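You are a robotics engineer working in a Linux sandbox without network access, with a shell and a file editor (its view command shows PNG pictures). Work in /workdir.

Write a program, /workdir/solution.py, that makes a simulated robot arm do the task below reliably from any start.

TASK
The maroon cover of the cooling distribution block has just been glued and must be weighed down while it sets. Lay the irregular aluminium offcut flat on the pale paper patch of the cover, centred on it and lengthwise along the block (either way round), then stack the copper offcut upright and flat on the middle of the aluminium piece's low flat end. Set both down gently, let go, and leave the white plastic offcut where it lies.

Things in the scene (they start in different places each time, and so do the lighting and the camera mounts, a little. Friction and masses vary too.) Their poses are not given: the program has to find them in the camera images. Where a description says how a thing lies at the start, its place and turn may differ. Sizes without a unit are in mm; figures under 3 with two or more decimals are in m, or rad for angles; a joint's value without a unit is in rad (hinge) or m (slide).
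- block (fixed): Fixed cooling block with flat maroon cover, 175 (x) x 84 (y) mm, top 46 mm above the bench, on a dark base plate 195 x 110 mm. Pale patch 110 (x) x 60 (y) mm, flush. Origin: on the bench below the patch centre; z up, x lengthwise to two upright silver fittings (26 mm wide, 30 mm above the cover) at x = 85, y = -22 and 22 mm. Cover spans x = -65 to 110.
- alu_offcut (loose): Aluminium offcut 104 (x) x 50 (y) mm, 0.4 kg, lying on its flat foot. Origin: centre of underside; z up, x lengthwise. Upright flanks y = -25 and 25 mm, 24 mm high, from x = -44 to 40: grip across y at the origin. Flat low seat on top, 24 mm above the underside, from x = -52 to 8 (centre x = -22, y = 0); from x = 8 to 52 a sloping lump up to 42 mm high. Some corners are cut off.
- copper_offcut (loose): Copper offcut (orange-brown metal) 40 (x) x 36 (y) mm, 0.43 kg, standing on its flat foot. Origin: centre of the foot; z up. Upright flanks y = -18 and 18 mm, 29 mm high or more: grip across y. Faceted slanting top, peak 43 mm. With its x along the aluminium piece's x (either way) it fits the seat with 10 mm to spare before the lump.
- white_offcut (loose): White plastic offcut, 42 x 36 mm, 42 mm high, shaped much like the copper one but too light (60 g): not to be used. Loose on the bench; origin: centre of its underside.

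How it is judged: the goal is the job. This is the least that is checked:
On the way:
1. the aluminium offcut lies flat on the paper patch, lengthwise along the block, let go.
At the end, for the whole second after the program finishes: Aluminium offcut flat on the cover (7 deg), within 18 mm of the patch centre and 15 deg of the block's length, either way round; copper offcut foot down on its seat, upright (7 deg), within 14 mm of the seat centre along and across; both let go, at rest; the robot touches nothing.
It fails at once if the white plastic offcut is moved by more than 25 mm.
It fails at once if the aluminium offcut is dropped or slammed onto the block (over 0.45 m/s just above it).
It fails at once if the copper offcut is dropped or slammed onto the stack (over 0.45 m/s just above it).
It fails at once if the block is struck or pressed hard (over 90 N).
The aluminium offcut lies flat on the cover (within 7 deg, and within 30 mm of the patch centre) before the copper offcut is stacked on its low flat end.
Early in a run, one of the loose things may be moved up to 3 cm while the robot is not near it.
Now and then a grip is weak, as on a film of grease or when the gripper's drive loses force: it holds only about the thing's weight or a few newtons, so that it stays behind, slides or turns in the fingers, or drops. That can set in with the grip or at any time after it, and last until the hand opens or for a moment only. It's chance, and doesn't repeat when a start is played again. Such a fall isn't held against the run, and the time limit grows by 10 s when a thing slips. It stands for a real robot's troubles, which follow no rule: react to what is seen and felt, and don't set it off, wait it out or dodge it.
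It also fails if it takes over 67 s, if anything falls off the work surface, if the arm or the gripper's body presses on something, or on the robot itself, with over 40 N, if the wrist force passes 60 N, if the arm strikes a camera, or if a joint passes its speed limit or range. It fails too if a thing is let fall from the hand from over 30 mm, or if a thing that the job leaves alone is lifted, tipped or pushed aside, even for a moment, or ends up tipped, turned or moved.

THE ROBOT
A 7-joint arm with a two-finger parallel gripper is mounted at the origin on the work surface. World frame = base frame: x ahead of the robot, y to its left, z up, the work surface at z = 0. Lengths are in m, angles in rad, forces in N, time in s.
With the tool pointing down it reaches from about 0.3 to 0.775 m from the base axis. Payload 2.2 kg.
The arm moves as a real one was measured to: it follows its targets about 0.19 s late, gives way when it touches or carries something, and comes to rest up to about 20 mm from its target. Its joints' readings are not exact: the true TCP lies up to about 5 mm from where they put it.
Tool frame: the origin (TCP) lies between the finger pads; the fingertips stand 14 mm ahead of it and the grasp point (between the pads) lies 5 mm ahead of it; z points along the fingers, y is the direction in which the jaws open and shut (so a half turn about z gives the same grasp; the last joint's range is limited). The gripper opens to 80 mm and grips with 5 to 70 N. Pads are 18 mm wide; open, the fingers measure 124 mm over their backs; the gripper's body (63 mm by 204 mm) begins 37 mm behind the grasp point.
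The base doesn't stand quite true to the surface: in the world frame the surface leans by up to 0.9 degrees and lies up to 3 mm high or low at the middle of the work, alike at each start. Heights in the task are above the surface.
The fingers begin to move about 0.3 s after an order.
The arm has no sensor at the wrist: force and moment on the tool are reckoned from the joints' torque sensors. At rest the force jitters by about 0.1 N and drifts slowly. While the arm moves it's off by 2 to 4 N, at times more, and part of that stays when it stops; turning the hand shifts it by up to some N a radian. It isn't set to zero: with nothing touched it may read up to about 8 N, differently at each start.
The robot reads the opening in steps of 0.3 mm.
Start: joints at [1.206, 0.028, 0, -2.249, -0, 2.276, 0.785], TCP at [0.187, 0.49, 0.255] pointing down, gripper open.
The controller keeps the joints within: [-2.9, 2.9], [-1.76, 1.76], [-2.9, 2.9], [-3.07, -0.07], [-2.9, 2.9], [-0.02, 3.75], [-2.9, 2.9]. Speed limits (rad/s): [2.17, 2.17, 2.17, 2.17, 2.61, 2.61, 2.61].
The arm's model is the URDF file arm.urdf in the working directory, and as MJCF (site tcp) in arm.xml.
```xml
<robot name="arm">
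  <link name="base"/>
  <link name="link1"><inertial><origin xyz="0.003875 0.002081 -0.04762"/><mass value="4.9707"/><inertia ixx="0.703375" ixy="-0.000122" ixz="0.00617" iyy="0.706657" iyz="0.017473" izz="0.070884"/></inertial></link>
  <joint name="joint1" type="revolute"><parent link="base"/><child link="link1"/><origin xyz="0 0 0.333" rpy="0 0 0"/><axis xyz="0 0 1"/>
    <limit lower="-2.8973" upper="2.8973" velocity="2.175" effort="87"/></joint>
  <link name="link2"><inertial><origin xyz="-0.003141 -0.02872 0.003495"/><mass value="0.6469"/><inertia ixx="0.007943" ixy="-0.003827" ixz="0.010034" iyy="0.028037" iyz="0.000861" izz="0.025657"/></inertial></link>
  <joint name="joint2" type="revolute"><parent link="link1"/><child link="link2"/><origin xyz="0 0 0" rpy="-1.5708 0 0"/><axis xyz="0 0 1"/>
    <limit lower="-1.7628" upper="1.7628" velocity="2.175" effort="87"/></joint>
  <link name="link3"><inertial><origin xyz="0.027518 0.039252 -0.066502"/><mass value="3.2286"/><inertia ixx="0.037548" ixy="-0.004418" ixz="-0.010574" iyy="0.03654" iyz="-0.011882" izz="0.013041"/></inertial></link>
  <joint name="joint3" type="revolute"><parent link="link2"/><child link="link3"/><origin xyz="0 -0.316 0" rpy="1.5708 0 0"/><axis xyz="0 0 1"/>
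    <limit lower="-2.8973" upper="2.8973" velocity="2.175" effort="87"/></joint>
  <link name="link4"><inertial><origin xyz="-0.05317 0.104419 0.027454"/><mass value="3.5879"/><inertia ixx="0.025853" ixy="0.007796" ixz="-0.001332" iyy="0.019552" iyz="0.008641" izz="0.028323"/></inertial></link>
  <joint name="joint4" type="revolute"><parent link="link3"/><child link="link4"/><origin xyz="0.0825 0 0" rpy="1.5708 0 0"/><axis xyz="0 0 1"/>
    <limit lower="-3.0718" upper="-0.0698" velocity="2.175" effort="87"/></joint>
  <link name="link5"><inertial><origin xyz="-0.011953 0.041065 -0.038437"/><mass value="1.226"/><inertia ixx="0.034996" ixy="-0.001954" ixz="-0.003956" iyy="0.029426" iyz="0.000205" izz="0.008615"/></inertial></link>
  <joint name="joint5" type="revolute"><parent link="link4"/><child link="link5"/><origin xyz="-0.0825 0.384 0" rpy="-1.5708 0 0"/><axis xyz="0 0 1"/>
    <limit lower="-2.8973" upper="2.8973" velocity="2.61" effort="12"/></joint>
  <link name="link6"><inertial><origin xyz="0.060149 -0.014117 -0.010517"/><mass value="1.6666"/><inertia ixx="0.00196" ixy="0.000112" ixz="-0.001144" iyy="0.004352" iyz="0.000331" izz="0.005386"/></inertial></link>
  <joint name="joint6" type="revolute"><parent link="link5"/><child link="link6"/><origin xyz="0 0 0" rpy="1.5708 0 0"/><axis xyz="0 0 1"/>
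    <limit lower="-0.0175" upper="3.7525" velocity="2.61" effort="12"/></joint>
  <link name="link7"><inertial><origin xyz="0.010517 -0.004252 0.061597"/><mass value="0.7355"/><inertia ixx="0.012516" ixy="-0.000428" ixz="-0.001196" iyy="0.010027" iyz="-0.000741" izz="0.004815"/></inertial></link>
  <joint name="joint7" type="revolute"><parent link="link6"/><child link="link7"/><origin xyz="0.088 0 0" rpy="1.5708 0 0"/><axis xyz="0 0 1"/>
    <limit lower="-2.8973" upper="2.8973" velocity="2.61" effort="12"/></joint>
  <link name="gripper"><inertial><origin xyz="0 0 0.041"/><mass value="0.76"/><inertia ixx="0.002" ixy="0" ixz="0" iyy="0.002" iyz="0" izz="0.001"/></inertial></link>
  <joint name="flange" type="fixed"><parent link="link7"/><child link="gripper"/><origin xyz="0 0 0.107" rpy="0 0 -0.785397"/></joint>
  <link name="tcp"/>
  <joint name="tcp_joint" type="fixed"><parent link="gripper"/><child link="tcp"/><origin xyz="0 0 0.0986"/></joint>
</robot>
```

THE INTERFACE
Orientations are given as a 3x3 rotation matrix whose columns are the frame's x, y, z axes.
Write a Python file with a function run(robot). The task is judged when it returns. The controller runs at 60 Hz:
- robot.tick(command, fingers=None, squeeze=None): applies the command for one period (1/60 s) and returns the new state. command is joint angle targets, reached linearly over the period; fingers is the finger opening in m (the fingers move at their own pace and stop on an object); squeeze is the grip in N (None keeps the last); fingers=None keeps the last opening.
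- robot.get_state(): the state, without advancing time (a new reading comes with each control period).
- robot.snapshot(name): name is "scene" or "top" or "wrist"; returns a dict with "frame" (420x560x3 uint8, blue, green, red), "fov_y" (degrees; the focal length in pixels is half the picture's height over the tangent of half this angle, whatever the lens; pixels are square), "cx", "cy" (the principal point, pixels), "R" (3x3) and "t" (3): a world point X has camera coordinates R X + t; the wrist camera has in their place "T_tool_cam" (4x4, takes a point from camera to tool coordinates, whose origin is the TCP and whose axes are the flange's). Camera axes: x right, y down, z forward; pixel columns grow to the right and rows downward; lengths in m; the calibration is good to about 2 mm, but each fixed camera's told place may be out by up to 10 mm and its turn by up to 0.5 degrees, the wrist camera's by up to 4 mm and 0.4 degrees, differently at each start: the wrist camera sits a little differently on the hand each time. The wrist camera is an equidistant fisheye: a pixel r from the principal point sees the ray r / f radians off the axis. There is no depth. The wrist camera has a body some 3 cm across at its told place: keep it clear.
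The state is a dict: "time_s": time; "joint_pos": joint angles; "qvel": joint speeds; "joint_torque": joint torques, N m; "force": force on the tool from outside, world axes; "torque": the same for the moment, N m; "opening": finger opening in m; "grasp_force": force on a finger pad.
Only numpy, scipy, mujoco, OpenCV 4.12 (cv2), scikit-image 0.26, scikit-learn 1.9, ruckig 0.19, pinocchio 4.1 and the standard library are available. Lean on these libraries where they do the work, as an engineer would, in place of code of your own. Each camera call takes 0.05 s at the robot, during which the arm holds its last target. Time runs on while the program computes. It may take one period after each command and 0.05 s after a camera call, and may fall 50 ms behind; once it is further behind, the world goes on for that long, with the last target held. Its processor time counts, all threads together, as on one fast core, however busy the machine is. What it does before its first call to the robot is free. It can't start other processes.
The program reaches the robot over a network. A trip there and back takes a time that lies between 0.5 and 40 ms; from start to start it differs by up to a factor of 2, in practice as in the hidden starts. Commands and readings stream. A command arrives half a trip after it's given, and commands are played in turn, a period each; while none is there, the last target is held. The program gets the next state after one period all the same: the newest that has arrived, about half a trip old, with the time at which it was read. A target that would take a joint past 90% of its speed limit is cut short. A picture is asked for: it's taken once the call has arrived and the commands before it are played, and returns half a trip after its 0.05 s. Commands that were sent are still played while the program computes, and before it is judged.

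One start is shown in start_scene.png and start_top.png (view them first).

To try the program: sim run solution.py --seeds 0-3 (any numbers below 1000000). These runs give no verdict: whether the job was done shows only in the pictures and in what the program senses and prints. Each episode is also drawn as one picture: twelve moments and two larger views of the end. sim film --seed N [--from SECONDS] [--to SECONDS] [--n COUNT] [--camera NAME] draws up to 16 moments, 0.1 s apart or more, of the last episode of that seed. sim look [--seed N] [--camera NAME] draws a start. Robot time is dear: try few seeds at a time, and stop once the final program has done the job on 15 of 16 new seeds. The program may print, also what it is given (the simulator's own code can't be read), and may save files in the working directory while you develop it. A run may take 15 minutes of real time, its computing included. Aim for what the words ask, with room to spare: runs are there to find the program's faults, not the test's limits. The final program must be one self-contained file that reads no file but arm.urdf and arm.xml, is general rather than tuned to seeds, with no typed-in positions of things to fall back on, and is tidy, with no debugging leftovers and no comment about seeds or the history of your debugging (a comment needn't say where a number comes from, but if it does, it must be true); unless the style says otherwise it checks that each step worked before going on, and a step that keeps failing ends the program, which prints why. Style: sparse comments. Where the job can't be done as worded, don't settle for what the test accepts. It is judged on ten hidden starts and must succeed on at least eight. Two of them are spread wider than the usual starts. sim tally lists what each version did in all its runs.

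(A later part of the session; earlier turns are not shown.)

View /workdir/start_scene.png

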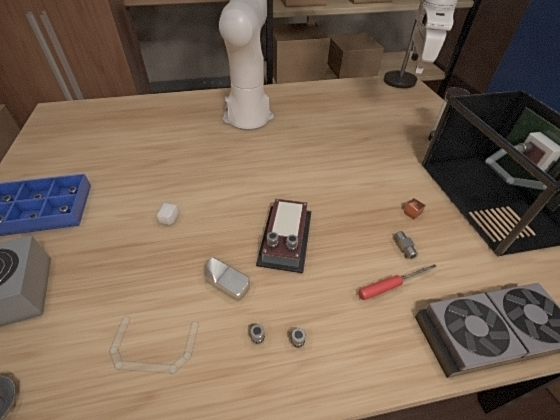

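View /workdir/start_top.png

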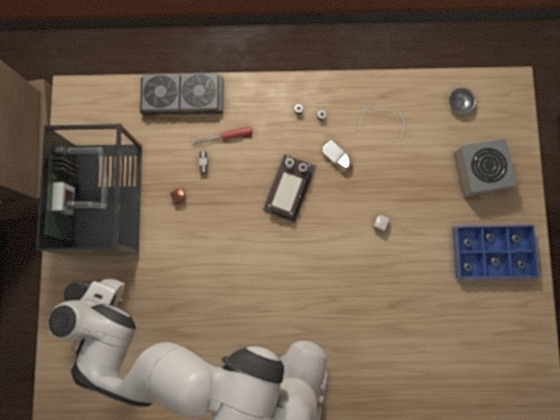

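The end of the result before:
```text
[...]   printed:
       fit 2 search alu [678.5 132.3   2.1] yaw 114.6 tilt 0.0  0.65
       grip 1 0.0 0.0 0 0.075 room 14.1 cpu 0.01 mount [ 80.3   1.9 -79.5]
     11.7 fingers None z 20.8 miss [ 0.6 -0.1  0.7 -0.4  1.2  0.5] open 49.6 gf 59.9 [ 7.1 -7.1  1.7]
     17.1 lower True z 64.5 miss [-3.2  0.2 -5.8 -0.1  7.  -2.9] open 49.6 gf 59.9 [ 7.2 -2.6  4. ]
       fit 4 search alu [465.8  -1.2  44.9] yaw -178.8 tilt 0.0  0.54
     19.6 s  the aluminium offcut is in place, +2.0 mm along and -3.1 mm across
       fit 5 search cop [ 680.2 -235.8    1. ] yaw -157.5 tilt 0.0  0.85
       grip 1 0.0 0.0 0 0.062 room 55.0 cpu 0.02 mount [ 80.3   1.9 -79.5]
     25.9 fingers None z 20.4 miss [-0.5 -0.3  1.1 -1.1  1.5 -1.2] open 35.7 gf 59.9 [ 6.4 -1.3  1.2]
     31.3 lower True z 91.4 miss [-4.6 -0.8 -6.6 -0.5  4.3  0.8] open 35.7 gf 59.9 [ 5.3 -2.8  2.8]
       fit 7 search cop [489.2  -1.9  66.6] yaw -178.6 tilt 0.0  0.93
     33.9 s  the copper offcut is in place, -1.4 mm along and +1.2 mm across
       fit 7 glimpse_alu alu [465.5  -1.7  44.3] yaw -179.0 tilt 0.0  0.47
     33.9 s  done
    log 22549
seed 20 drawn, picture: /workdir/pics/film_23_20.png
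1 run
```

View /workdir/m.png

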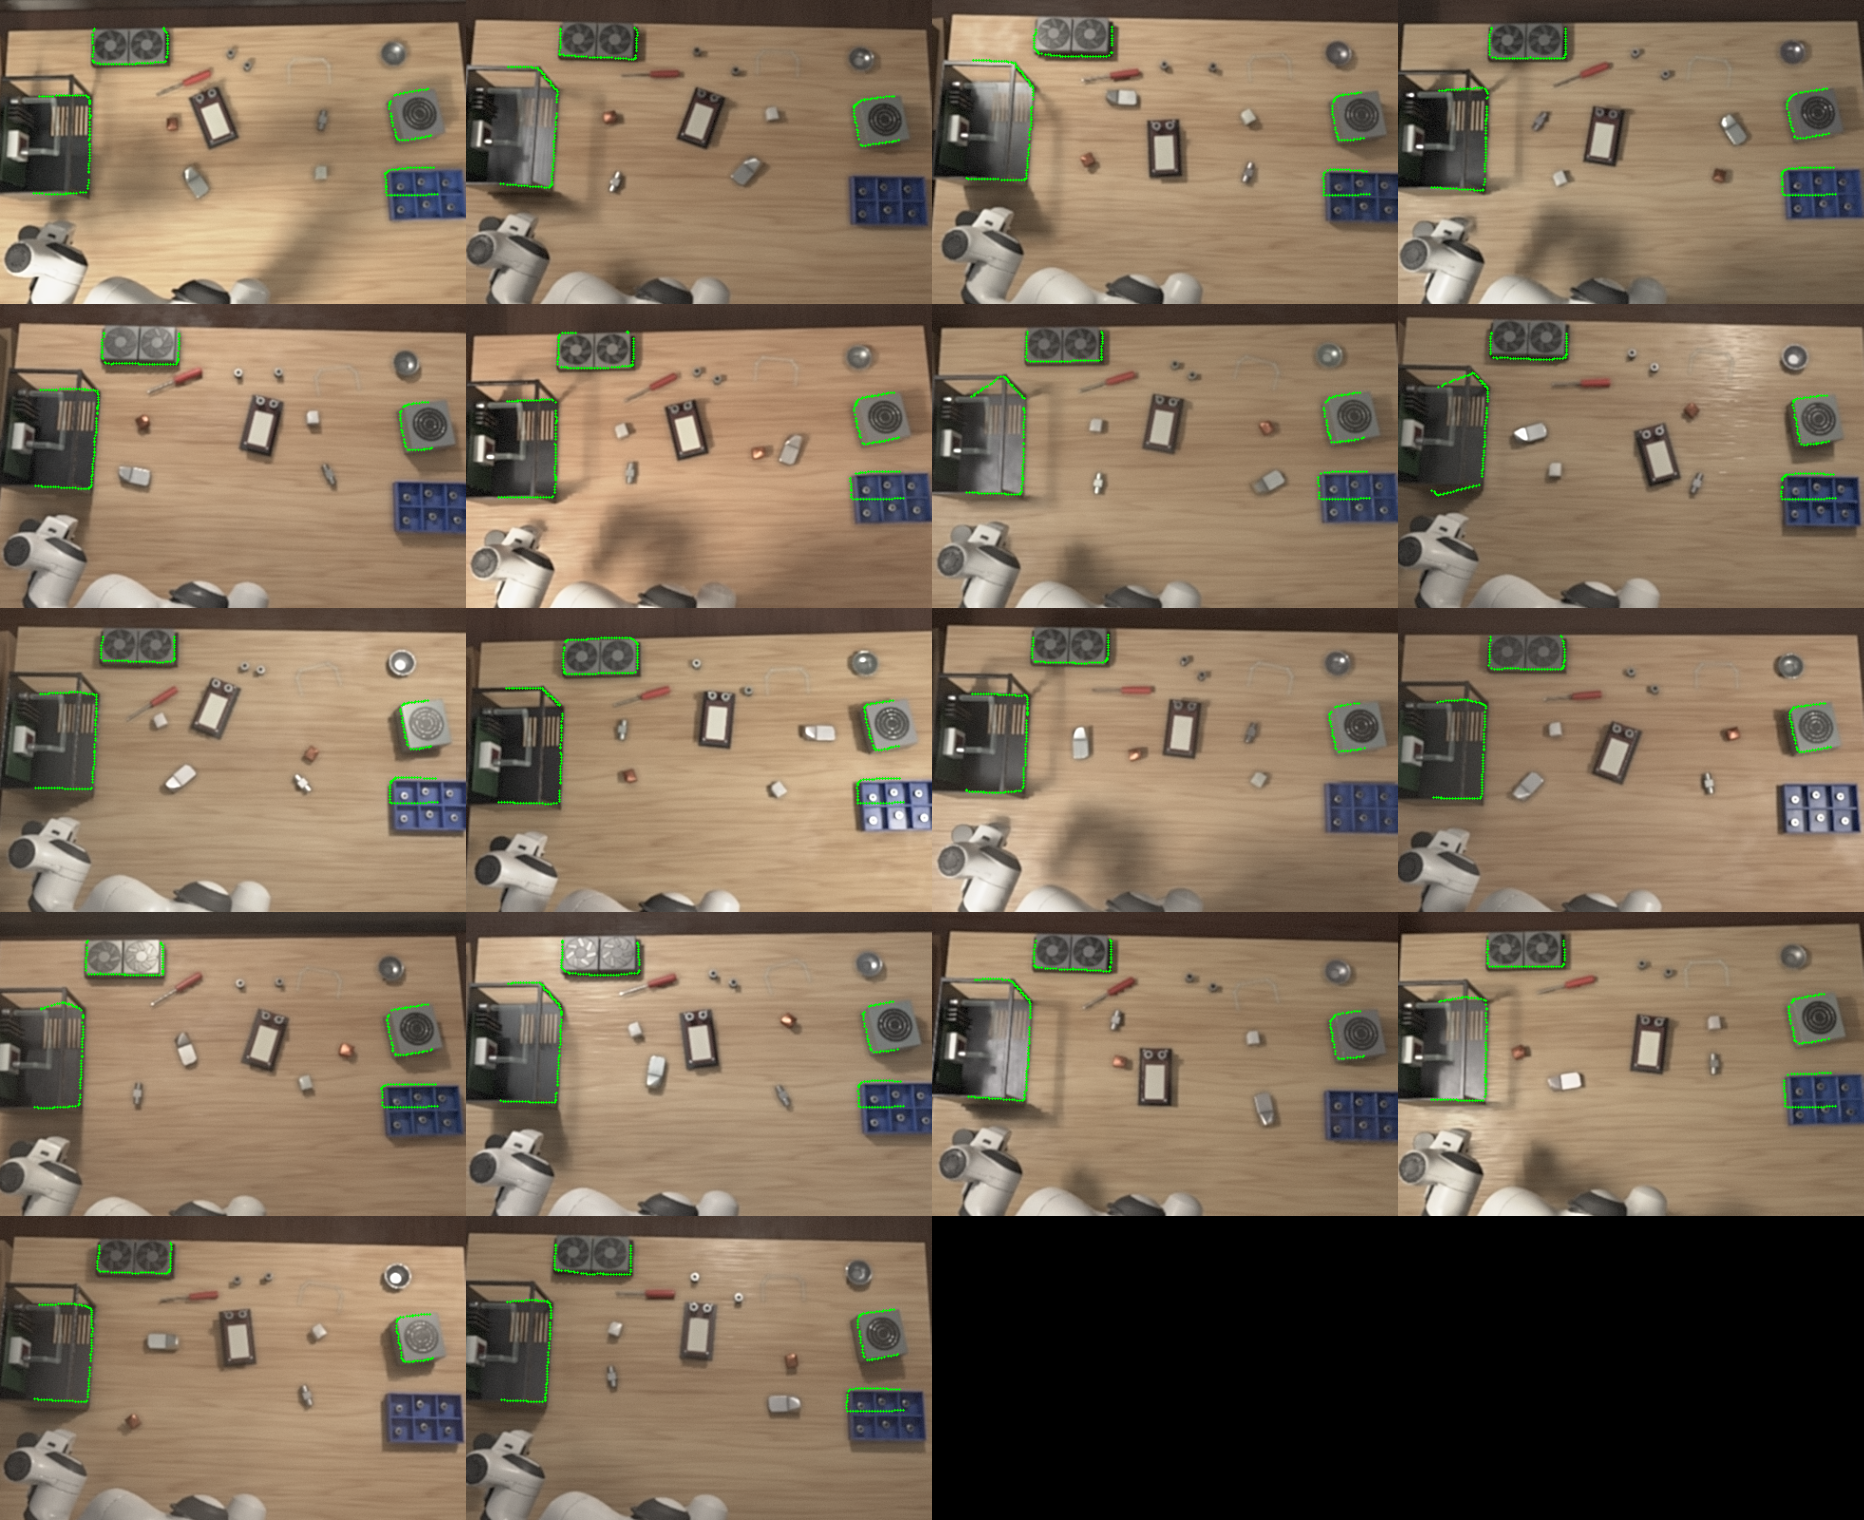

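```bash
cd /workdir; wc solution.py; awk 'length>120{print FILENAME": "FNR}' solution.py; sed -n '/^class Arm/,$p' solution.py
```

```text
 1034  5850 48536 solution.py
class Arm:
    """Follows hand poses, making up for the soft servo's drag, friction and sag."""

    # Rounded from a fit to the arm's recorded motion; the fifth joint's are estimates.
    JOINT_SPRING = np.array([60, 46, 54, 22, 45, 35, 13.4])
    JOINT_DRAG = np.array([8, 7.7, 10, 5.3, 4, 2.5, 1.5])
    FRICTION = np.array([1.1, 1.45, 0.85, 0.77, 0.6, 0.97, 0.6])
    HAND_SPRING = np.repeat([300, 16], 3)
    HAND_DRAG = np.repeat([22, 1.9], 3)
    LAG = 8
    JOINT_SPEED = np.array([1.3, 1.3, 1.3, 1.3, 1.6, 1.6, 1.8])

    def __init__(self, robot):
        self.robot = robot
        self.kin = Kinematics()
        self.state = robot.get_state()
        self.q = np.array(self.state["joint_pos"])
        T = self.tool()
        self.hand = np.r_[T[:3, 3], heading(T), 0]
        self.q = self.kin.inverse(self.hand, self.q)
        self.history = deque([self.q] * self.LAG, self.LAG)
        self.forces = deque([self.state["force"][2]] * 4, 4)
        self.speed, self.surge, self.rubbing, self.trim = np.zeros((4, 7))
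        self.load, self.free = 0, self.push()
        self.yielding = False
        self.watch = None

    def tool(self):
        return self.kin.forward(self.state["joint_pos"])

    def miss(self):
        return self.kin.error(hand_frame(self.hand), self.state["joint_pos"])

    def push(self):
        """Upward force on the hand, with an unknown offset."""
        return np.mean(self.forces)

    def step(self, hand=None, trim=1.1, **gripper):
        """One control period. Trim is the rate (1/s) at which the position error is worked off."""
        hand = self.hand if hand is None else hand
        q = self.kin.inverse(hand, self.q)
        if q is None:
            raise Failure("a move would take the arm out of its reach")
        speed = (q - self.q) / DT
        self.surge += 0.85 * (np.clip((speed - self.speed) / DT, -6, 6) - self.surge)
        self.rubbing = np.clip(self.rubbing + (q - self.q) / 0.0006, -1, 1)
        self.hand, self.q, self.speed = hand, q, speed
        self.history.append(q)

        J = self.kin.jacobian()
        spring = np.diag(self.JOINT_SPRING) + J.T * self.HAND_SPRING @ J
        drag = np.diag(self.JOINT_DRAG) + J.T * self.HAND_DRAG @ J
        inertia = np.zeros(7)
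        mujoco.mj_forward(self.kin.model, self.kin.data)
        mujoco.mj_mulM(self.kin.model, self.kin.data, inertia, self.surge)
        error = self.history[0] - self.state["joint_pos"]
        aim = q
        if self.yielding:
            # Being held up is not an error to trim, and should make a plain downward force.
            sag = J[2] @ error
            upward = np.insert(np.linalg.solve(np.delete(J, 2, 1), np.eye(6)[2]), 2, 0)
            give = np.linalg.solve(spring, J[2])
            error -= sag * upward
            aim = q + sag * (give / (J[2] @ give) - upward)
        calm = 1 / (1 + np.abs(q - self.history[0]).max() / 0.07)
        self.trim = np.clip(self.trim + trim * calm * DT * spring @ error, -8, 8)
        torque = 0.95 * (drag @ speed + inertia) + 0.88 * self.FRICTION * self.rubbing + J[2] * self.load + self.trim

        self.state = self.robot.tick(aim + np.linalg.solve(spring, torque), **gripper)
        self.forces.append(self.state["force"][2])
        if self.watch:
            self.watch()

    def wait(self, seconds, **options):
        for _ in range(round(seconds / DT)):
            self.step(**options)

    def brake(self, **gripper):
        """Come smoothly to rest from whatever motion was cut short."""
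        self.kin.forward(self.q)
        twist = self.kin.jacobian() @ self.speed
        rate = np.r_[twist[:3], twist[5], twist[3:] @ hand_frame(self.hand)[:3, 1]]
        for fraction in np.linspace(1, 0, 12):
            self.step(self.hand + rate * fraction * DT, trim=0, **gripper)

    def move(self, *goals, speed=0.5, yielding=False, **options):
        """Straight moves through the goals, each one starting as the one before tails off."""
        legs, hand, q, start, end = [], self.hand, self.q, 0, 0
        for goal in goals:
            path = self.kin.trace(np.linspace(hand, goal, 13), q)
            if path is None:
                raise Failure("a move would take the arm out of its reach")
            distance = np.linalg.norm(goal[:3] - hand[:3])
            sweep = 12 * np.abs(np.diff(path, axis=0)).max(0)
            duration = max(1.875 * distance / speed, np.sqrt(min(10 * distance, 0.5 + 4 * distance)), 0.15,
                           1.875 * (sweep / self.JOINT_SPEED).max(), np.sqrt(1.2 * sweep.max()))
            if legs:
                start = end - 0.3 * min(duration, legs[-1][1])
            end = start + duration
            legs.append((start, duration, goal - hand))
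            hand, q = goal, path[-1]
        origin, self.yielding = self.hand, yielding
        for t in np.arange(DT, end + DT, DT):
            self.step(origin + sum(ease((t - t0) / span) * change for t0, span, change in legs), **options)

    def settle(self, tolerance=1.2 * MM, patience=0.8):
        self.wait(self.LAG * DT)
        for _ in range(round(patience / DT)):
            miss = self.miss()
            if np.abs(miss[:3]).max() < tolerance and np.abs(miss[3:]).max() < 0.015:
                break
            self.step(trim=2.2)

    def lower(self, floor, speed, force, free=None):
        """Descend until pushed back by the force, over the reading when free; False if the floor comes first."""
        readings = deque([self.push()], 60)
        rate, arrived = 0, 0
        self.yielding = True
        while arrived < self.LAG:
            left = max(self.hand[2] - floor, 0)
            rate = min(rate + 0.4 * DT, speed, np.sqrt(0.4 * left), left / DT)
            arrived += left < 1e-5
            self.step(raised(self.hand, -rate * DT), trim=0.9)
            readings.append(self.push())
            self.free = min(readings) if free is None else free
            if self.push() - self.free > force and self.sinking() < 0.4 * speed:
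                return True
        return False

    def sinking(self):
        self.tool()
        return -self.kin.jacobian()[2] @ self.state["qvel"]

    def fingers(self, opening, squeeze=None):
        """Work the fingers and wait until they have stopped."""
        self.wait(0.35, trim=0, fingers=opening, squeeze=squeeze)
        recent = deque(maxlen=9)
        for _ in range(120):
            self.step(trim=0)
            recent.append(self.state["opening"])
            if abs(recent[-1] - opening) < 1.5 * MM or len(recent) == recent.maxlen and np.ptp(recent) < 0.4 * MM:
                break


def ease(u):
    u = min(max(u, 0), 1)
    return u ** 3 * (10 - 15 * u + 6 * u * u)


def raised(hand, by):
    return hand + (0, 0, by, 0, 0)


def at_height(hand, z):
    return raised(hand, z - hand[2])


# ---------------------------------------------------------------- room for the hand

COVER_TOP = 46 * MM
SEAT = np.array([-22, 0, 24]) * MM
RING = np.array([(np.cos(a), np.sin(a), 0) for a in ALL_YAWS[::2]])
FITTINGS = np.array([(85, -22, 0), (85, 22, 0)])
FITTING_RIMS = ((FITTINGS[:, None] + 10.5 * RING).reshape(-1, 3) + (0, 0, 76)) * MM
BLOCK_POINTS = MM * np.r_[
    grid(np.linspace(-65, 110, 26), np.linspace(-42, 42, 13), [46]),
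    grid(np.linspace(-75, 120, 28), (-55, 55), [10]), grid((-75, 120), np.linspace(-55, 55, 16), [10]),
    (FITTINGS[:, None, None] + 13 * RING[:, None] + grid([0], [0], (56, 66, 76))).reshape(-1, 3)]
BULK = {ALU: np.r_[grid(np.linspace(-52, 52, 14), np.linspace(-25, 25, 7), (0, 24)) * MM, ALU.corners,
                   grid((30, 40, 50), (-15, 0, 12), [42]) * MM],
        COPPER: ((COPPER.corners[:, None] + COPPER.corners) / 2).reshape(-1, 3)}
CLUTTER_TOP = 43 * MM
HAND_SWEEP = 130 * MM
TIGHTEST = -3 * MM  # The boxes below are on the large side.


def clearance(hand, opening, points):
    """Least distance from the hand to the points, and from its body and camera to the bench."""
    jaw = opening / 2 / MM
    boxes = MM * np.array([((-10, jaw, -4), (10, jaw + 15, 14)), ((-11, jaw, -32), (11, jaw + 22, -4)),
                           ((-32, -102, -100), (32, 102, -32)), ((59, -22, -100), (99, 22, -60)),
                           ((-55, -55, -260), (55, 55, -100))])
    frame = hand_frame(hand)
    local = apply(np.linalg.inv(frame), points)
    local[:, 1] = abs(local[:, 1])
    centres, halves = boxes.mean(1), (boxes[:, 1] - boxes[:, 0]) / 2
    gaps = abs(local[np.linalg.norm(local, axis=1) < 0.2, None] - centres) - halves
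    distances = np.linalg.norm(gaps.clip(0), axis=2) + gaps.max(2).clip(None, 0)
    lowest = apply(frame, centres[2:])[:, 2] - halves[2:] @ abs(frame[2, :3])
    return distances.min(initial=lowest.min())


def crowding(room):
    return 3 * max(0, 8 - room / MM)


def near_outline(outline, points, margin):
    """Which points lie, seen from above, within the margin of the outline's hull."""
    sides = ConvexHull(outline[:, :2]).equations
    return (points[..., :2] @ sides[:, :2].T + sides[:, 2]).max(-1) < margin


def wrist_yaw(position, yaw):
    """The yaw, in whole turns nearest to the middle of the last joint's range, and how far off it is."""
    middle = np.arctan2(position[1], position[0]) + np.pi / 4
    return middle + wrap(yaw - middle), abs(wrap(yaw - middle))


# ---------------------------------------------------------------- the job

SQUEEZE, LIGHT_SQUEEZE = 60, 8
WEIGHT = 4
PAD_AHEAD = 5 * MM
FULL_OPENING = 80 * MM
GOOD_MATCH, FAIR_MATCH, PARTIAL_MATCH = 0.32, 0.27, 0.2
HEIGHT_UNKNOWN, HEIGHT_KNOWN = 30 * MM, 3 * MM
GRIP_POINT = {ALU: np.array([2, 0, 15]) * MM, COPPER: np.array([0, 0, 17]) * MM}
COPPER_ON_SIDE = [pose((0, 0, half * MM), np.multiply(axis, np.pi / 2)) @ pose((0, 0, -18 * MM))
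                  for axis, half in (((1, 0, 0), 18), ((-1, 0, 0), 18), ((0, 1, 0), 20), ((0, -1, 0), 20))]


def centre_of(shape, T):
    return apply(T, GRIP_POINT[shape][None])[0]


def maybe_toppled(view, T, score):
    """Swap an upright fit of the copper for one on its side, if that is better."""
    guesses = scatter(T[:3, 3], 6 * MM, 3 * MM, ALL_YAWS, [T[2, 3]])
    lying, rival = max((view.fit(COPPER, guesses @ side, HEIGHT_KNOWN, keep=24) for side in COPPER_ON_SIDE),
                       key=lambda fit: fit[1])
    return (lying, rival) if rival > score else (T, score)


def maybe_leaning(view, shape, T, score):
    """Swap a level fit for a leaning one, if that is clearly better."""
    middle = pose(shape.corners.mean(0))
    leans = np.linspace(-0.6, 0.6, 7)
    guesses = pose(turn=grid(leans, leans, [0])) @ T
    guesses[:, :, 3] = (T @ middle)[:, 3]
    leaning, rival = view.fit(shape, guesses @ np.linalg.inv(middle), HEIGHT_UNKNOWN, leaning=True, keep=24)
    clearly = rival > 1.3 * score and leaning[2, :3] @ T[2, :3] < np.cos(np.radians(10))
    return (leaning, rival) if clearly else (T, score)


class Grip:
    """A way to hold a thing: across which of its axes, how far from its grip point, how far open."""

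    def __init__(self, shape, axis, sign, shift, rise, pitch, gap):
        self.shape, self.axis, self.sign = shape, axis, sign
        self.shift, self.rise, self.pitch = shift * MM, rise * MM, pitch
        self.width = np.ptp(shape.corners[:, axis])
        self.opening = self.width + 2 * gap * MM
        self.cost = 6 * (axis == 0) + 0.5 * abs(shift) + rise + 20 * abs(pitch) + 0.2 * (13 - gap) ** 2

    def hand(self, T):
        jaw = self.sign * T[:3, self.axis]
        point = centre_of(self.shape, T)
        yaw, _ = wrist_yaw(point, np.arctan2(jaw[0], -jaw[1]))
        hand = np.r_[point + (self.shift * np.cos(yaw), self.shift * np.sin(yaw), self.rise), yaw, self.pitch]
        hand[:3] -= PAD_AHEAD * hand_frame(hand)[:3, 2]
        return hand

    def squared(self, held):
        """A pose in the hand once the jaws have centred and turned the thing."""
        centre = centre_of(self.shape, held)
        turn = np.cross(self.sign * held[:3, self.axis], (0, 1, 0))
        return pose(centre * (1, 0, 1), turn) @ pose(-centre) @ held


class Job:
    def __init__(self, robot):
        self.robot = robot
        self.survey = Survey(robot.snapshot("top"))
        self.camera = WristCamera(robot.snapshot("wrist"))
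        self.arm = Arm(robot)
        self.home = self.arm.hand
        self.block = None
        self.bulky = np.empty((0, 3))
        self.first_seen = {}
        self.known = {}
        self.handled = set()

    def say(self, text):
        print(f"{self.arm.state['time_s']:5.1f} s  {text}")

    # Looking

    def look(self):
        self.arm.wait(0.25)
        shot = self.robot.snapshot("wrist")
        self.arm.state = self.robot.get_state()
        return self.camera.view(shot, self.arm.tool(), self.arm.state["opening"])

    def travel(self, goal, **gripper):
        """Move the empty hand, keeping above the stack on a long way."""
        here = self.arm.hand
        far = np.linalg.norm(goal[:2] - here[:2]) > 0.05 or abs(goal[3] - here[3]) > 0.5
        self.arm.move(*([at_height(here, 0.15)] if far and here[2] < 0.125 else []), goal, **gripper)

    def look_at(self, point, height, yaw, setback=0.02):
        """Look down on a point, with the hand turned to the yaw or its opposite."""
        bearing = np.arctan2(point[1], point[0])
        yaw = bearing + 0.3 + wrap(yaw - bearing - 0.3, np.pi)
        position = point[:2] - setback * np.array([np.cos(yaw), np.sin(yaw)])
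        if len(self.bulky):
            away = min(position - self.bulky[:, :2], key=np.linalg.norm)
            position += away / np.linalg.norm(away) * np.clip(HAND_SWEEP - np.linalg.norm(away), 0, 0.05)
        position *= np.clip(np.linalg.norm(position), 0.31, 0.74) / np.linalg.norm(position)
        self.travel(np.r_[position, height, yaw, 0], fingers=FULL_OPENING)
        return self.look()

    def by_way_of_home(self):
        """A waypoint between the start pose and the work, close in to pass tall things."""
        bearing = 0.6 * np.arctan2(self.home[1], self.home[0])
        return np.r_[0.44 * np.cos(bearing), 0.44 * np.sin(bearing), self.home[2:]]

    def find_block(self):
        """Two looks with the hand turned differently give both the block and the camera's true place."""
        self.arm.move(self.by_way_of_home())
        for rough in self.survey.blocks():
            point = rough[:3, 3]
            bearing = np.arctan2(point[1], point[0])
            views, fits, turns = [], [], []
            for yaw in bearing + 1.2, bearing - 0.5:
                view = self.look_at(point, 0.19, yaw, setback=0.04)
                T, score = view.fit(PATCH, scatter(point, 0.05, 5 * MM, ALL_YAWS[:12], [0]), HEIGHT_UNKNOWN)
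                if score < 0.45:
                    break
                point = T[:3, 3]
                views.append(view)
                fits.append(T)
                turns.append(self.arm.tool()[:2, :2])
            else:
                offset = np.linalg.solve(turns[0] - turns[1], fits[1][:2, 3] - fits[0][:2, 3]).clip(-7 * MM, 7 * MM)
< truncated lines 336-345 >
...         self.first_seen[PATCH] = self.block[:3, 3]
                return
        raise Failure("the block was not found")

    def support(self, shape, points):
        """Height of what a thing would rest on at these points."""
        bench = np.array(list(self.first_seen.values()))
        weights = 1 / (np.sum((points[:, None, :2] - bench[:, :2]) ** 2, 2) + 1e-4)
        height = np.where(on_cover(self.block, points), self.block[2, 3] + COVER_TOP,
                          weights @ bench[:, 2] / weights.sum(1))
        if shape is COPPER and ALU in self.known:
            alu = self.known[ALU]
            height = np.where(near_outline(apply(alu, ALU.corners), points, 0), alu[2, 3] + SEAT[2], height)
        return height

    def appearance(self, shape, point):
        return ALU_ON_PAPER if shape is ALU and on_cover(self.block, point[None])[0] else shape

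    def search(self, shape, view, point, radius, yaws=ALL_YAWS, bedded=False):
        """The thing's pose near a point, or None."""
        guesses = scatter(point, radius, 5 * MM if radius < 0.07 else 7 * MM, yaws, [0])
        guesses[:, 2, 3] = self.support(shape, guesses[:, :3, 3])
        aloft = on_cover(self.block, guesses[:, :3, 3])
        handled = shape in self.handled
        fits = []
        for group in guesses[~aloft], guesses[aloft & handled]:
            if len(group):
                model = self.appearance(shape, group[0, :3, 3])
                T, score = view.fit(model, group, HEIGHT_KNOWN if handled else HEIGHT_UNKNOWN)
                if handled and shape is COPPER:
                    T, score = maybe_toppled(view, T, score)
                fits.append((score, model, T))
        if not fits:
            return None
        score, model, T = max(fits, key=lambda fit: fit[0])
        if handled and not bedded:
            T, score = maybe_leaning(view, model, T, score)
        return T if score > GOOD_MATCH and view.shows(model, T) else None

    def sightings(self, shape):
        """Places to look for a thing, likeliest first, as (rough pose, how far off it may be)."""
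        if shape in self.known:
            last = self.known[shape]
            view = self.look_at(last[:3, 3], 0.22, self.arm.hand[3])
            if shape is COPPER and on_cover(self.block, last[None, :3, 3], 30 * MM)[0]:
                self.glimpse_alu(view, 18 * MM)
            T = self.search(shape, view, last[:3, 3], 0.14)
            if T is not None:
                yield T, 0.025
        else:
            for T in self.survey.offcuts(shape, self.block):
                yield T, 0.06
        self.arm.move(at_height(self.arm.hand, self.home[2]), self.by_way_of_home(), self.home)
        self.survey = Survey(self.robot.snapshot("top"))
        self.arm.move(self.by_way_of_home())
        for T in self.survey.offcuts(shape, self.block) + [self.block]:
            yield T, 0.06

    def find(self, shape):
        for rough, radius in self.sightings(shape):
            point = centre_of(shape, rough)
            height = 0.14 + 0.7 * self.support(shape, point[None])[0]
            view = self.look_at(point, height, heading(rough) if shape is ALU else self.arm.hand[3])
            T = self.search(shape, view, point, radius)
            if T is not None:
                self.known[shape] = T
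                self.first_seen.setdefault(shape, T[:3, 3])
                return view
        raise Failure(f"the {shape.name} was not found")

    def glimpse_alu(self, view, radius):
        """Bring the placed aluminium's pose up to date from the part that the copper leaves in sight."""
        T = self.known[ALU]
        yaws = heading(T) + 15 * radius * np.linspace(-1, 1, 5)
        guesses = scatter(T[:3, 3], radius, 3 * MM, yaws, [self.goal(ALU)[2, 3]])
        T, score = view.fit(ALU_ON_PAPER, guesses, HEIGHT_KNOWN)
        if score > PARTIAL_MATCH:
            self.known[ALU] = T
        return score > PARTIAL_MATCH

    # Planning

    def goal(self, shape):
        return self.block @ pose((0, 0, COVER_TOP)) if shape is ALU else self.known[ALU] @ pose(SEAT)

    def in_place(self, shape, slack=1):
        off = np.linalg.inv(self.goal(shape)) @ self.known[shape]
        turned = abs(wrap(heading(off), np.pi)) if shape is ALU else 0
        return (np.linalg.norm(off[:2, 3]) < 8 * MM * slack and abs(off[2, 3]) < 12 * MM
                and turned < np.radians(7) * slack and tilt(off) < np.radians(6))

    def fixtures(self, shape):
        """Points of the block and of the other offcut, if its pose is known."""
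        others = [apply(T, BULK[other]) for other, T in self.known.items() if other is not shape]
        return np.concatenate([apply(self.block, BLOCK_POINTS)] + others)

    def neighbours(self, shape, view):
        """Points of whatever else stands near the thing: it shows in maps at two heights."""
        T = self.known[shape]
        span = np.arange(-0.12, 0.12, 3 * MM)
        xs, ys = T[0, 3] + span, T[1, 3] + span
        solid = np.max([view.colour(name) for name in ("grey", "copper", "crimson")], 0) * view.valid
        taken = np.minimum(view.plan(solid, xs, ys, 15 * MM), view.plan(solid, xs, ys, 30 * MM)) > 0.75
        taken = cv2.morphologyEx(taken.astype(np.uint8), cv2.MORPH_OPEN, np.ones((3, 3)))
        cells = grid(xs, ys, [0])[taken.ravel() > 0]
        cells = cells[~near_outline(apply(T, BULK[shape]), cells, 6 * MM)
                      & ~on_cover(self.block, cells, 22 * MM)]
        return np.r_[cells + (0, 0, 20 * MM), cells + (0, 0, 40 * MM)]

    def reachable(self, *hands):
        """Whether the arm can go to these poses in turn, coming down on each from above."""
        stops = [self.arm.hand] + [raised(hand, lift) for hand in hands for lift in (0.1, -0.03, 0.1)]
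        run = np.concatenate([np.linspace(a, b, 4)[1:] for a, b in zip(stops, stops[1:-1])])
        return self.arm.kin.trace(run, self.arm.q) is not None

    def plan_release(self, grip, held, start):
        """The cheapest hand pose that stands the held thing on its goal, with its cost.

        When a toppled thing is righted, the last of the turn may be left to the bedding down.
        One that cannot be righted from this grip goes back to the open spot it came from.
        """
        goal, fixtures = self.goal(grip.shape), self.fixtures(grip.shape)
        pitch = np.arctan2(held[0, 2], -held[2, 2])
        best = np.inf, None
        for lean, half_turns in product((0, 0.25, 0.5) if abs(pitch) > 0.5 else (0,), (0, 1)):
            yaw, twist = wrist_yaw(goal[:3, 3], heading(goal) + half_turns * np.pi)
            hand = np.r_[0, 0, 0, yaw, pitch - np.sign(pitch) * lean]
            hand[:3] = goal[:3, 3] - (hand_frame(hand) @ held)[:3, 3]
            room = clearance(hand, grip.opening, fixtures)
            cost = abs(yaw - start[3]) + twist + 40 * lean + crowding(room + 4 * MM)
            if cost < best[0] and room > TIGHTEST and self.reachable(start, hand):
                best = cost, hand
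        T, spot = self.known[grip.shape], self.first_seen[grip.shape]
        if best[1] is None and tilt(T) > 1:
            hand = np.r_[0, 0, 0, np.arctan2(spot[1], spot[0]) + np.pi / 2, start[4]]
            hand[:3] = spot + GRIP_POINT[grip.shape] - centre_of(grip.shape, hand_frame(hand) @ held)
            if clearance(hand, grip.opening, fixtures) > 0 and self.reachable(start, hand):
                best = 100, hand
        return best

    def plan_grip(self, shape, obstacles):
        T = self.known[shape]
        axes = [axis for axis in ((1,) if shape is ALU else (1, 0)) if abs(T[2, axis]) < 0.5]
        shifts = (0, -6, 6, -12, 12, -18, 18) if shape is ALU else (0, -4, 4)
        pitches = (0, -0.3, 0.3, -0.6, 0.6) + ((0.45, 0.75, 0.9) if tilt(T) > 1 else ())
        grips = [Grip(shape, *choice) for choice in product(axes, (1, -1), shifts, (0, 3), pitches, (13, 9, 6, 4))]
        walls = np.concatenate([self.bulky + (0, 0, z) for z in (0.07, 0.1, 0.15)])
        best, chosen = np.inf, None
        for grip in sorted(grips, key=lambda grip: grip.cost):
            if grip.cost >= best:
                break
            hand = grip.hand(T)
            room = clearance(hand, grip.opening, obstacles)
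            cost = grip.cost + crowding(room) + abs(hand[3] - self.arm.hand[3])
            cost += crowding(max(clearance(hand, grip.opening, walls), 0))
            if room > TIGHTEST and cost < best and (grip.rise or not grip.pitch) and self.reachable(hand):
                cost += self.plan_release(grip, grip.squared(np.linalg.inv(hand_frame(hand)) @ T), hand)[0] / 2
                if cost < best:
                    best, chosen = cost, grip
        if chosen is None:
            raise Failure(f"there is no safe way to grip the {shape.name} as it lies")
        return chosen

    # Handling

    def pick(self, shape, view):
        """Close the fingers on the thing; returns the grip and the thing's pose in the hand."""
        arm = self.arm
        grip = self.plan_grip(shape, np.r_[self.fixtures(shape), self.neighbours(shape, view)])
        T = self.known[shape]
        hand = grip.hand(T)
        above = raised(hand, 0.065)
        turning = grip.pitch or abs(above[3] - arm.hand[3]) > 0.9
        arm.move(*([at_height(above, arm.hand[2])] if turning else []), above, fingers=grip.opening)
        if not grip.pitch:
            again, score = self.look().fit(self.appearance(shape, T[:3, 3]), T[None], 2 * HEIGHT_KNOWN, keep=16)
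            if score < FAIR_MATCH or np.linalg.norm(again[:2, 3] - T[:2, 3]) > 8 * MM:
                raise Retry("is not where it was seen")
            T = self.known[shape] = again
            hand = grip.hand(T)
        arm.move(raised(hand, 0.045))
        arm.settle(2 * MM)
        if arm.lower(hand[2], 0.06, 8):
            blocked = arm.tool()[2, 3] - hand[2] > 6 * MM
            arm.move(above if blocked else at_height(hand, arm.tool()[2, 3] + 2 * MM))
            if blocked:
                raise Retry("could not be reached: the hand touched something")
        arm.settle(2 * MM, 0.4)
        held = grip.squared(np.linalg.inv(arm.tool()) @ T)
        self.handled.add(shape)
        arm.fingers(0, SQUEEZE)
        if abs(arm.state["opening"] - grip.width) > 5.5 * MM or arm.state["grasp_force"] < SQUEEZE / 3:
            self.let_go(grip)
            raise Retry("was not gripped properly")
        grip.width = arm.state["opening"]
        return grip, held

    def carry(self, grip, held):
        """Lift the thing over what lies on the way and bring it above its goal; returns where to let go."""
        arm, shape = self.arm, grip.shape
        _, release = self.plan_release(grip, held, arm.hand)
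        if release is None:
            self.let_go(grip)
            raise Retry("cannot be set down as it is held")
        fixtures = self.fixtures(shape)
        lane = np.r_[arm.hand[:3] + 0.07 * RING, release[:3] + 0.07 * RING]
        top = fixtures[near_outline(lane, fixtures, 0), 2].max(initial=CLUTTER_TOP)
        hanging = max(hand[2] - apply(hand_frame(hand) @ held, BULK[shape])[:, 2].min()
                      for hand in np.linspace(arm.hand, release, 5))
        height = top + hanging + 25 * MM
        arm.load = WEIGHT
        arm.move(at_height(arm.hand, height), at_height(release, height), speed=0.35)
        return release

    def set_down(self, grip, held, release):
        arm, shape = self.arm, grip.shape
        arm.settle(2 * MM)
        floor = release[2] - 30 * MM
        landed = arm.lower(release[2] + 12 * MM, 0.05, WEIGHT + 2) or arm.lower(floor, 0.02, WEIGHT + 1)
        if landed:
            # With the grip eased, a thing that has turned in the fingers beds down flat.
            arm.wait(0.45, trim=0, fingers=0, squeeze=LIGHT_SQUEEZE)
            landed = arm.lower(floor, 0.02, WEIGHT + 1.5, arm.free)
        if not landed:
            arm.fingers(0, SQUEEZE)
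            raise Failure(f"nothing firm was felt under the {shape.name}, so it was not let go")
        arm.watch, arm.load = None, 0
        arm.move(at_height(arm.hand, arm.tool()[2, 3] - MM), yielding=True, trim=0)
        self.known[shape] = arm.tool() @ held
        self.let_go(grip)

    def let_go(self, grip):
        self.arm.watch, self.arm.load = None, 0
        self.arm.fingers(grip.opening)
        self.arm.move(raised(self.arm.hand, 0.085))

    def transfer(self, shape, view):
        arm = self.arm
        grip, held = self.pick(shape, view)

        def still_held():
            if arm.state["opening"] < grip.width - 6 * MM:
                arm.watch, arm.load = None, 0
                self.known[shape] = arm.tool() @ held
                arm.brake(fingers=grip.opening)
                self.let_go(grip)
                raise Retry("slipped from the fingers")
        arm.watch = still_held
        self.set_down(grip, held, self.carry(grip, held))

    def inspect(self, shape, view):
        """Look for the thing where it was left; True if it is there."""
        left = self.known[shape]
        T = self.search(shape, view, centre_of(shape, left), 0.02, heading(left) + np.linspace(-0.3, 0.3, 5), True)
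        if T is not None:
            self.known[shape] = T
        return T is not None

    def put(self, shape):
        """Bring a thing to its goal, with up to four tries; returns the view that shows it there."""
        view = self.find(shape)
        for _ in range(4):
            if shape is COPPER and not self.in_place(ALU, slack=1.5) and not self.stacked():
                self.say("the aluminium offcut was knocked out of place")
                self.put(ALU)
                view = self.find(COPPER)
            if self.in_place(shape):
                break
            try:
                self.transfer(shape, view)
                view = self.look()
                if not self.inspect(shape, view):
                    raise Retry("is not where it was set down")
            except Retry as trouble:
                self.say(f"the {shape.name} {trouble}")
                view = self.find(shape)
        if not self.in_place(shape):
            raise Failure(f"the {shape.name} could not be put in place")
        off = (np.linalg.inv(self.goal(shape)) @ self.known[shape])[:3, 3] / MM
        self.say(f"the {shape.name} is in place, {off[0]:+.1f} mm along and {off[1]:+.1f} mm across")
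        return view

    def stacked(self):
        return near_outline(apply(self.known[ALU], ALU.corners), centre_of(COPPER, self.known[COPPER]), 15 * MM)

    def run(self):
        self.find_block()
        self.put(ALU)
        view = self.put(COPPER)
        if not (self.glimpse_alu(view, 3 * MM) and self.in_place(ALU, slack=1.5)):
            raise Failure("the aluminium offcut is no longer seen in its place under the copper")
        self.say("done")


def run(robot):
    try:
        Job(robot).run()
    except Failure as failure:
        print(f"stopped: {failure}")
```

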